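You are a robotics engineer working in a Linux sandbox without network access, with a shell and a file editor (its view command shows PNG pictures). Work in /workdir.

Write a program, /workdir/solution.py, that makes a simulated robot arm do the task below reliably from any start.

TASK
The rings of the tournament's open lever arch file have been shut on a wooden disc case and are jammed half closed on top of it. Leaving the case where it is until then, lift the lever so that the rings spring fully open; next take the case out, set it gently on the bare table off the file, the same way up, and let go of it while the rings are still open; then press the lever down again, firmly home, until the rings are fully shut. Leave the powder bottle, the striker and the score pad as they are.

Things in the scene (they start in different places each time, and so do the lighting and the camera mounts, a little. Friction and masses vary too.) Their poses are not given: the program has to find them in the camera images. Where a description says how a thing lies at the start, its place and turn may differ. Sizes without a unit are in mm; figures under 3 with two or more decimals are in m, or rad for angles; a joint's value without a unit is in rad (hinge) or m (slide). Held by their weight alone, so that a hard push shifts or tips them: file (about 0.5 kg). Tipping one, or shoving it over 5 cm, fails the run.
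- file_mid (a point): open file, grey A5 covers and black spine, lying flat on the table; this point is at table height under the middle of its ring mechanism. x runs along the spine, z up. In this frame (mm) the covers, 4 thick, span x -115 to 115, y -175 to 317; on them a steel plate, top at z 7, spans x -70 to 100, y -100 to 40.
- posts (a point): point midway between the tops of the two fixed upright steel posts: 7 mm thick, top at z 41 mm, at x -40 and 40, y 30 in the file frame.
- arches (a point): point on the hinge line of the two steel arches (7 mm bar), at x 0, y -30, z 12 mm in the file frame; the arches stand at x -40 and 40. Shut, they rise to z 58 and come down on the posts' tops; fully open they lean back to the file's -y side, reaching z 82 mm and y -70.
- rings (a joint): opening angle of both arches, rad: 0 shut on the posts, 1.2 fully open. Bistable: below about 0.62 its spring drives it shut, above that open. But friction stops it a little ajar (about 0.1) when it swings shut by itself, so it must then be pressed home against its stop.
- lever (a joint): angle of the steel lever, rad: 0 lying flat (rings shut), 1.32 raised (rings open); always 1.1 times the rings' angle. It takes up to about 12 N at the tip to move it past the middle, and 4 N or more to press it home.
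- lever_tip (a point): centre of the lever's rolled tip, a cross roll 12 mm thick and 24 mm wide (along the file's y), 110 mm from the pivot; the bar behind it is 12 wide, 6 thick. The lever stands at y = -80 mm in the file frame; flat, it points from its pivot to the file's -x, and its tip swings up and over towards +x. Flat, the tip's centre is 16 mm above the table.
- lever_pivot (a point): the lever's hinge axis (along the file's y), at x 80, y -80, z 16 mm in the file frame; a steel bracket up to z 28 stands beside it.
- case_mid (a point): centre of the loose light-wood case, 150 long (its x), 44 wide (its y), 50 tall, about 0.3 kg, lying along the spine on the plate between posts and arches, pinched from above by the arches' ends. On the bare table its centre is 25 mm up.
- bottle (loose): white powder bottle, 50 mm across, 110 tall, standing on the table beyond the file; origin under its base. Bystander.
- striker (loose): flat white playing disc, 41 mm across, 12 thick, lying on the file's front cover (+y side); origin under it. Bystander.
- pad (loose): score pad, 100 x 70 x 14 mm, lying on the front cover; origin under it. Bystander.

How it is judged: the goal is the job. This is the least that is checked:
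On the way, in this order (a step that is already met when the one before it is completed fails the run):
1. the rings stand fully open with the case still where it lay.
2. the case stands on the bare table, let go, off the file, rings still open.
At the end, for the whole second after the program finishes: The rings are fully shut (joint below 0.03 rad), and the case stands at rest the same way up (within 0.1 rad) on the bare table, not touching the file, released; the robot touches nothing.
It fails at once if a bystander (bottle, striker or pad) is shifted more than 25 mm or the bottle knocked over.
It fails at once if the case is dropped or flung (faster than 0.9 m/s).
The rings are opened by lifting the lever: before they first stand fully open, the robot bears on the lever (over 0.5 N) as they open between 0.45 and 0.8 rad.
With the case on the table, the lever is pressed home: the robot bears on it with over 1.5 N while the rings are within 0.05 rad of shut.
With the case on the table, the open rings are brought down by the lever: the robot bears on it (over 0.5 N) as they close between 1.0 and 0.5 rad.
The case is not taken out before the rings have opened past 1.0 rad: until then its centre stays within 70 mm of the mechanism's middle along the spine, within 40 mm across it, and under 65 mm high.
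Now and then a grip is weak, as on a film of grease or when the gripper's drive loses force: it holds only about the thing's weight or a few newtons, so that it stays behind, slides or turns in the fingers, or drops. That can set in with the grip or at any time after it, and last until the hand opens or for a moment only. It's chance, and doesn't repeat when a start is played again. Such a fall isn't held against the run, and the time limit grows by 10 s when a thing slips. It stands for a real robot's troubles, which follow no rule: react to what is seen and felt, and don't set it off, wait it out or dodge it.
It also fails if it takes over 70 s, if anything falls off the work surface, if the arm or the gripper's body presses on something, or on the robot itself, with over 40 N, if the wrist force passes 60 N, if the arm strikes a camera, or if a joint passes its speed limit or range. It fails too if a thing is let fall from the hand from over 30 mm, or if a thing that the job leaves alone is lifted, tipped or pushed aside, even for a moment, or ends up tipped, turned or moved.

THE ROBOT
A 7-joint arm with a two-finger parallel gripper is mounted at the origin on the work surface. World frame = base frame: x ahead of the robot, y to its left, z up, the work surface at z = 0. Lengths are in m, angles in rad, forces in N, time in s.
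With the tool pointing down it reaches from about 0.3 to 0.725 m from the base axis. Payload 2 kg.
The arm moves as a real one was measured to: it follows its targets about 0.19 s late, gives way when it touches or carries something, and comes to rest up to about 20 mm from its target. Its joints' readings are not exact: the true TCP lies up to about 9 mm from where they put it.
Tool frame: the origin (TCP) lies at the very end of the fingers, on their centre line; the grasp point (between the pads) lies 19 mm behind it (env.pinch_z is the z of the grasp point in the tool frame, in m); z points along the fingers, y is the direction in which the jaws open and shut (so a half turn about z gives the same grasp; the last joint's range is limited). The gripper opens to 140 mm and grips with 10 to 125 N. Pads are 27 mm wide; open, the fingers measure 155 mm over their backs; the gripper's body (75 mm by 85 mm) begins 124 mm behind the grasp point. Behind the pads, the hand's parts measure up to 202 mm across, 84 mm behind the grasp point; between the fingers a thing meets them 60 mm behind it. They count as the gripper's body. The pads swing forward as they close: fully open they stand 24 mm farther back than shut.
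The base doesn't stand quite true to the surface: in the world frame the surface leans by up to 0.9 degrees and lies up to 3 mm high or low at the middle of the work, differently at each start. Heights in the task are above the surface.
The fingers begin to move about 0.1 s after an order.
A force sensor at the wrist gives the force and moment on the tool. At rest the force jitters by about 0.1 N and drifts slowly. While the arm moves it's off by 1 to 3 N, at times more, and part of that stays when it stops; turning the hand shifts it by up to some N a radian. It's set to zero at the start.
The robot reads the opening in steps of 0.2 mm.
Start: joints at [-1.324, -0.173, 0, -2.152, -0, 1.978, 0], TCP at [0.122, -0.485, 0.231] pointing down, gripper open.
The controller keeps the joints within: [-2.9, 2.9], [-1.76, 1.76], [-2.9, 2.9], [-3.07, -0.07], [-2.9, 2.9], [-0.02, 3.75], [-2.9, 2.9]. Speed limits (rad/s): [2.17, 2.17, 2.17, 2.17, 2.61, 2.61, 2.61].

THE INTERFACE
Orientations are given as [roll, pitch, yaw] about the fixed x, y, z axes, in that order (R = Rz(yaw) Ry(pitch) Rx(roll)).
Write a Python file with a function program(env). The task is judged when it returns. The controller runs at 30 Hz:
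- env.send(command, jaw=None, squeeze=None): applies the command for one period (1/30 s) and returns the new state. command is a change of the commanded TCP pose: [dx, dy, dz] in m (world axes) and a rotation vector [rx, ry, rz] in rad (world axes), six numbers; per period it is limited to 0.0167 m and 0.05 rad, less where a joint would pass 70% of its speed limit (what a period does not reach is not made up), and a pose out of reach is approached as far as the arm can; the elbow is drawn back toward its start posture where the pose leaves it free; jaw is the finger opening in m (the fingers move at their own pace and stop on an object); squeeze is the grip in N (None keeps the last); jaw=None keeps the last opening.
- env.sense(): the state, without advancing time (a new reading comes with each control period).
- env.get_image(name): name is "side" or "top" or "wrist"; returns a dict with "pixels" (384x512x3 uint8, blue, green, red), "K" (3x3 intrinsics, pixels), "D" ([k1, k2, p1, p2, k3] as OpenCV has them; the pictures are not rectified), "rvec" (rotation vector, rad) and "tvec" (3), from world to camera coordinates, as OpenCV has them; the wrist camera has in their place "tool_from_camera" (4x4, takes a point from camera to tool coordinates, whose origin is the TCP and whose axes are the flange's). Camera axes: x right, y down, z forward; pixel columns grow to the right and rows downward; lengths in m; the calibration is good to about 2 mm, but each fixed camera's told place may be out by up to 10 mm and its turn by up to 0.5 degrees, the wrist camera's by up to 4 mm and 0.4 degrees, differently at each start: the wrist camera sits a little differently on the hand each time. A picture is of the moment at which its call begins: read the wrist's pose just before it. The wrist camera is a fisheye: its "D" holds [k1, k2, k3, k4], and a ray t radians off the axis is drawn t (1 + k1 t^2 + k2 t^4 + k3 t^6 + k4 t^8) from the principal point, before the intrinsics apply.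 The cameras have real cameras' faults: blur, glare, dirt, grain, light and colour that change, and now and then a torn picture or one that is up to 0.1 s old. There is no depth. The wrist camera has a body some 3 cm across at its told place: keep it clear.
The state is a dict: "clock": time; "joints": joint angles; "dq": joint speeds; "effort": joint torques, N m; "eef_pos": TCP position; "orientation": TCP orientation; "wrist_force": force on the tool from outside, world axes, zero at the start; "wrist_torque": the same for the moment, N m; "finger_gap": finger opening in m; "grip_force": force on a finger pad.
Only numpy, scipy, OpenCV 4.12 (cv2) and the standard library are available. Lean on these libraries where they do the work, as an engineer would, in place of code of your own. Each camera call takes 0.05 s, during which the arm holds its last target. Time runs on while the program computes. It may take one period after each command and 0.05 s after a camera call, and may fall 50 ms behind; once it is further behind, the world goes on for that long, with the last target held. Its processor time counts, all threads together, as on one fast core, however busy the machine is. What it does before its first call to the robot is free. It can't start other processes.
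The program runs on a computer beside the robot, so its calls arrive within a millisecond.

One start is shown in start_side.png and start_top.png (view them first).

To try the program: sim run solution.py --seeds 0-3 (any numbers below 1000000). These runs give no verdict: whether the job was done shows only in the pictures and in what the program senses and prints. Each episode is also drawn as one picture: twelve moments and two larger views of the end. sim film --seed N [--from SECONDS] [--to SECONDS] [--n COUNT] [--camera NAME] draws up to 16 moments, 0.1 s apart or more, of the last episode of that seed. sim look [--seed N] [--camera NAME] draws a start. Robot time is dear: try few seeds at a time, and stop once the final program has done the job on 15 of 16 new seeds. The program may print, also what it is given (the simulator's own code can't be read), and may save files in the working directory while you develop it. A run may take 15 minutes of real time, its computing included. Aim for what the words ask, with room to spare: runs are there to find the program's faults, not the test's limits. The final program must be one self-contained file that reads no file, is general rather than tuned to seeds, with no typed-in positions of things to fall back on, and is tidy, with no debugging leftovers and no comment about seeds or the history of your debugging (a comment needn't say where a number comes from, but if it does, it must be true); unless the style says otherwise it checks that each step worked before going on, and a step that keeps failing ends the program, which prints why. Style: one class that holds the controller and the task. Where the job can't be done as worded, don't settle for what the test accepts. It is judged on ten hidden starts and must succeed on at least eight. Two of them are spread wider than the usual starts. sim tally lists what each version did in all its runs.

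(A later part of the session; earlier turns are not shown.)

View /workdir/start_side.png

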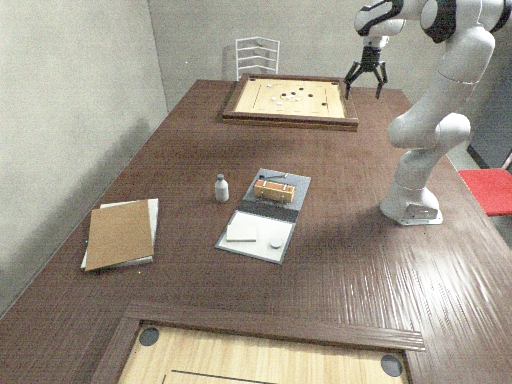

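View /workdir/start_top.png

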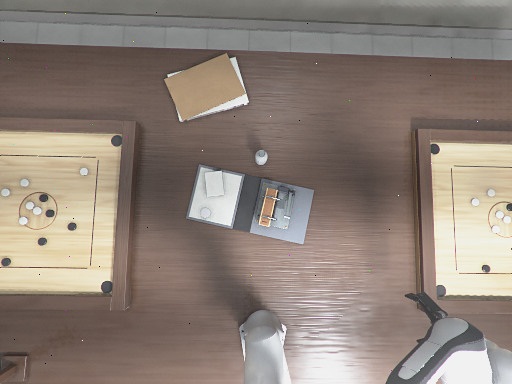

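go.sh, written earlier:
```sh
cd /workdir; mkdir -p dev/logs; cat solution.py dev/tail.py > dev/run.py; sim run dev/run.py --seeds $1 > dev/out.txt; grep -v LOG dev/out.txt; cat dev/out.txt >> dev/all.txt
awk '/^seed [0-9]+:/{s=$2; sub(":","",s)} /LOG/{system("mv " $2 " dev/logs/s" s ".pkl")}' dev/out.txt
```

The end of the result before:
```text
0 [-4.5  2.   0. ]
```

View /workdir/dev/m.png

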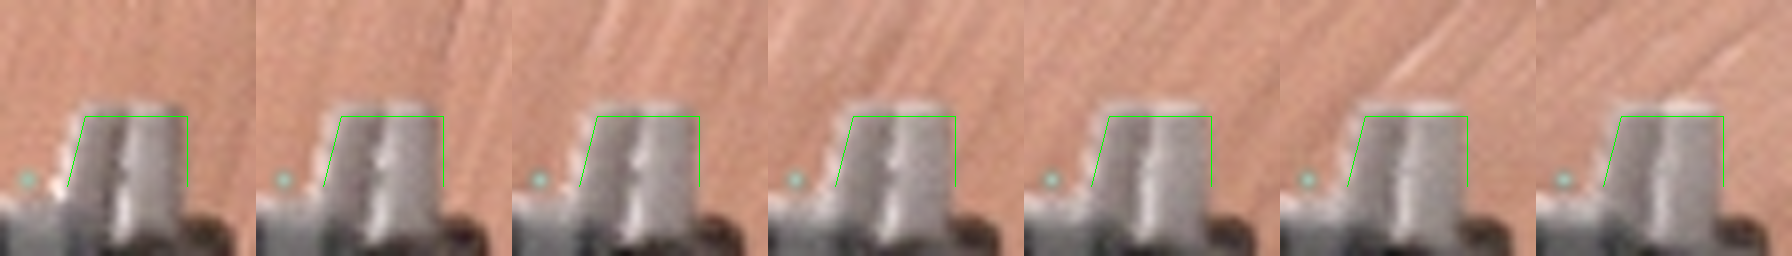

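```bash
cd /workdir; cat > dev/ed.py <<'E'
s=open('solution.py').read()
def rep(a,b):
    global s
    assert s.count(a)==1,a
    s=s.replace(a,b)
def between(a,b,new):
    global s
    i=s.index(a);j=s.index(b,i);s=s[:i]+new+s[j:]
def save(): open('solution.py','w').write(s)
E
PYTHONPATH=dev python3 - <<'E'
from ed import *
between("    def calibrate_camera","    def mechanism_edges",'''    def calibrate_camera(self, views):
        """Correct the wrist camera's place from the shut fingertips, grey against the brown table."""
        x, y = -PAD_WIDTH / 2, PAD_THICKNESS
        outline = np.array([(x, -y, -0.035), (x, -y, 0), (x, 0, 0), (x, y, 0), (x, y, -0.035)])
        steps = np.arange(-6.5, 6.6, 0.5) * MM
        shifts = np.array(list(product(steps, steps, [0.0])))
        edges = np.stack([outline[:-1], outline[1:]], axis=1) - shifts[:, None, None]
        pixels, normals = self.project_edges(views[0], views[0].tcp, edges)
        brown = np.mean([view.lab[..., 1] + view.lab[..., 2] for view in views], axis=0)
        scores = self.sample(brown, pixels + 1.5 * normals) - self.sample(brown, pixels - 1.5 * normals)
        self.camera_shift = shifts[scores.sum(axis=(1, 2)).argmax()]

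''')
rep('''    def held_case_ends(self, in_hand):
        """Heights of the held case's two ends in the hand, from the part ahead of the fingers."""''','''    def held_case_height(self, in_hand):
        """Height above the TCP of the visible half of the held case. Sliding or turning changes it."""''')
rep("before = self.held_case_ends","before = self.held_case_height")
between("        def secure():","        def clear_mechanism",'''        def bears_weight():
            return not lost() and (empty - self.force(4))[2] > 1.0 and self.state["grip_force"] > 20

''')
between("            ok = secure()","                return False",'''            self.rest()
            if not bears_weight() or abs(self.held_case_height(in_hand) - before) > 0.011:
''')
rep("Returns the place (x, y) at which it was let go.","Returns the place (x, y) at which it was let go, and whether it was held until then.")
between("        place = self.hand_xyz[:2]","    # ------------------------------------------------------------------ the job",'''        place, held = self.hand_xyz[:2], not lost()
        self.release(CASE_SIZE[1] + 0.026, free_trim)
        return place, held

    def move_case(self):
        for _ in range(ATTEMPTS):
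            place, held = self.carry_case()
            self.survey(place, floor=0.0 if place[0] < COVER_X[0] else PLATE_Z)
            if not self.rings_open:
                self.open_rings()
            elif held and self.case_off_file():
                return
            print("The case is still on the file." if held else "The fingers did not hold the case by its sides.")
        raise RuntimeError("the case could not be stood on the table")

''')
rep('''        if slipped():
            print("The lever's roll slipped from its place in the fingers.")
        self.release(ROLL_WIDTH + 0.020, free_trim)
''','''        held = not slipped()
        if not held:
            print("The lever's roll slipped from its place in the fingers.")
        self.release(ROLL_WIDTH + 0.020, free_trim)
        return held
''')
rep("does not slide it.\n","does not slide it.\n        Returns whether the roll stayed in the fingers.\n")
rep("free_force) < -3","free_force) < -4")
rep('''            if self.rings_open:
                self.swing_lever(LEVER_OPEN, 0.22, (0.0, 0.0))
                self.survey()
            if not self.rings_open:
                home = self.press_home()
                self.survey()
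                if home and not self.rings_open:
                    return
''','''            lowered = not self.rings_open or self.swing_lever(LEVER_OPEN, 0.22, (0.0, 0.0))
            home = lowered and self.press_home()
            self.survey()
            if home and not self.rings_open:
                return
            print("The lever is not home yet.")
''')
between("        self.jaw, self.squeeze = 0.0, 60","        self.rest(8)",'''        self.move(self.hand_at(top + [0.002, 0, 0.042]), 0.1)
        self.settle(0.002)
        self.set_jaw(0.0, 60)
        pressed = self.move_to_height(top[2] - 0.025, 0.025, self.pushed_up(10))
''')
rep("abs(self.hand_xyz[2] - top[2]) < 0.008","-0.011 < self.hand_xyz[2] - top[2] < 0.006")
save()
t=open('dev/tail.py').read()
t=t.replace("    try: t.run()","""    wrap('held_case_height',lambda r,*a:P(f'heldz {r*1e3:.1f} F',t.force(4),fits[-1]))
    wrap('release',lambda r,*a:P('release',t.hand_xyz*1e3))
    wrap('rest',lambda r,*a: a and P('press',t.hand_xyz*1e3,t.force()))
    wrap('move',lambda r,*a: r and P('  stopped at',t.hand_xyz*1e3,t.force(),f'{t.gap*1e3:.1f}'))
    try: t.run()""")
open('dev/tail.py','w').write(t)
E
python3 dev/fc.py 0; bash dev/go.sh 2,6,18,30
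```

```text
0 [ 3.  -5.5  0. ]
seed 2: ran (47.24 s, 0.24 s of it while the program computed)
  peaks (forces smoothed over 0.04 s; joint_speed as a share of its limit): {'wrist_N': 19.59, 'joint_speed': 0.66}
  printed:
      3.4 cam 7 [ 4.5 -3.5  0. ]
      5.2 file [650.1 -29.3  -0.7] [ -1.7  -1.3 -12.3] case [ 1.7 -0.2 32. ] -0.4 open False [0.74, ('m', 0.72), 0.97, 0.97]
     13.1 release [ 51.6 -81.7 102.4]
     15.2 file [652.3 -22.7  -0.1] [ -1.9  -1.2 -12.7] case [ 0.9 -1.  32. ] -0.0 open True [0.76, ('m', 0.8), 0.94, 0.94]
     19.1 heldz 9.9 F [-0.9  0.2  3.9] 1.0
     20.6 heldz 9.8 F [ 0.   0.3 -3.9] 1.0
     26.1   stopped at [-225.8   80.9   23.5] [-1.7  0.1  3.1] 42.5
     26.5 release [-225.    80.1   23.3]
     30.3 file [652.2 -23.   -0.5] [ -1.9  -1.2 -12.5] case [-230.    83.2   25.2] -0.3 open True [0.78, ('m', 0.87), 0.3, 0.6]
     38.0 release [-30.3 -81.3  25.5]
     42.4   stopped at [-27.  -78.8  21.8] [-2.4  1.7 10.2] 0.0
     42.6 press [-27.1 -78.8  21.8] [-1.7  1.7 10.3]
     45.7 file [653.8 -19.8  -0.5] [ -1.8  -1.1 -12.1] case [-230.    83.2   25.2] -0.3 open False [0.74]
    Done: the case is on the table and the rings are shut.
seed 6: ran (47.73 s, 0.23 s of it while the program computed)
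  peaks (forces smoothed over 0.04 s; joint_speed as a share of its limit): {'wrist_N': 19.03, 'joint_speed': 0.51}
  printed:
      3.0 cam 7 [3.5 6.5 0. ]
      4.9 file [ 578.1 -122.7    8.1] [-1.1 -0.2  1.9] case [11.4  1.7 32. ] -0.4 open False [1.0, ('m', 0.78), 0.97, 0.97]
     12.7 release [ 51.  -78.6 104.7]
     14.8 file [ 577.3 -127.6    8.2] [-0.9 -0.2  2.2] case [11.3  2.3 32. ] -0.4 open True [1.0, ('m', 0.85), 0.97, 0.97]
     18.7 heldz 7.4 F [-0.5  0.9  2.3] 1.0
     20.3 heldz 6.3 F [-0.6  0.1 -2.9] 1.0
     25.8   stopped at [-223.2   79.3   20.1] [-2.2  0.3  3.4] 42.5
     26.2 release [-222.8   79.4   20. ]
     29.5 file [ 577.5 -128.6    8. ] [-1.  -0.1  2.2] case [-223.4   69.4   25. ] 1.7 open True [1.0, ('m', 0.88), 0.82, 0.9]
     38.8 release [-27.5 -75.5  25.9]
     42.9   stopped at [-29.3 -80.   17.4] [-4.6  1.3 10.3] -0.0
     43.2 press [-29.3 -79.9  17.3] [-4.4  1.3 10. ]
     46.2 file [ 578.3 -132.8    7.9] [-1.  -0.1  2.6] case [-223.4   69.4   25. ] 1.7 open False [1.0]
    Done: the case is on the table and the rings are shut.
seed 18: ran (50.09 s, 0.26 s of it while the program computed)
  peaks (forces smoothed over 0.04 s; joint_speed as a share of its limit): {'wrist_N': 18.44, 'joint_speed': 0.62}
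  printed:
      3.4 cam 7 [6.5 6.5 0. ]
      5.2 file [572.1  48.    6.7] [ -2.   -1.8 -25.1] case [10.6 29.9 31.9] 84.7 open False [0.74, ('m', 0.83), 1.0, 1.0]
    The lever's roll slipped from its place in the fingers.
     13.1 release [ 46.  -77.6  94.1]
     15.3 file [572.2  52.1   6.6] [ -1.8  -1.9 -26. ] case [10.6 30.2 31.9] 84.4 open True [0.72, ('m', 0.78), 0.97, 1.0]
     21.0 heldz 8.6 F [-1.4  2.   2.5] 0.67
     23.2 heldz 9.6 F [ 0.6 -0.5 -2.3] 0.67
     29.2   stopped at [-196.3   79.1   24.3] [ 0.1 -2.1  3.6] 43.5
     29.6 release [-195.7   79.6   24.5]
     33.2 file [575.5  49.6   6.8] [ -1.9  -2.  -25.8] case [-213.8   74.3   25.2] -4.6 open True [0.73, ('m', 0.88), 0.38, 0.65]
     40.7 release [-31.6 -75.2  25.9]
     45.2   stopped at [-29.8 -78.8  17.8] [-4.   1.8 10.8] 0.0
     45.4 press [-29.8 -78.8  17.7] [-4.4  1.9 10.9]
     48.6 file [576.2  49.4   6.5] [ -1.9  -1.8 -25.7] case [-213.8   74.3   25.2] -4.6 open False [0.8]
    Done: the case is on the table and the rings are shut.
seed 30: ran (48.07 s, 0.27 s of it while the program computed)
  peaks (forces smoothed over 0.04 s; joint_speed as a share of its limit): {'wrist_N': 18.02, 'joint_speed': 0.42}
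  printed:
      3.4 cam 7 [ 3.5 -3.   0. ]
      5.2 file [483.7  92.2  -0.3] [-1.9 -0.3 36.3] case [ 6.2  2.4 32. ] -0.7 open False [0.95, ('m', 0.81), 0.97, 0.97]
     13.1 release [ 49.5 -80.2 106.3]
     15.1 file [482.1  93.9  -0.3] [-1.9 -0.4 36.3] case [ 6.2  2.5 32. ] -0.8 open True [0.95, ('m', 0.87), 0.97, 0.94]
     19.1 heldz 8.0 F [-0.1 -0.2  1.8] 0.92
     20.7 heldz 8.4 F [-0.1 -0.2 -4.3] 1.0
     27.2   stopped at [-225.1  -71.5   14.4] [-1.9 -0.8  3.4] 42.5
     27.6 release [-225.1  -72.1   14.6]
     30.7 file [481.2  93.8  -2.9] [-3.4 -0.9 36.6] case [-226.2  -74.    25.1] -0.3 open True [0.81, ('m', 0.79), 0.9, 0.97]
     39.1 release [-29.5 -79.4  25.9]
     43.4   stopped at [-27.5 -79.9  22.1] [-2.9 -0.7 10.3] -0.0
     43.7 press [-27.5 -79.9  22.1] [-3.6 -0.4 11.4]
     46.5 file [480.9  95.5  -2.8] [-3.4 -1.2 36.7] case [-226.2  -74.    25.1] -0.3 open False [0.8]
    Done: the case is on the table and the rings are shut.
seed 2 drawn, picture: /workdir/pics/film_8_2.png
seed 6 drawn, picture: /workdir/pics/film_8_6.png
seed 18 drawn, picture: /workdir/pics/film_8_18.png
seed 30 drawn, picture: /workdir/pics/film_8_30.png
4 run
```

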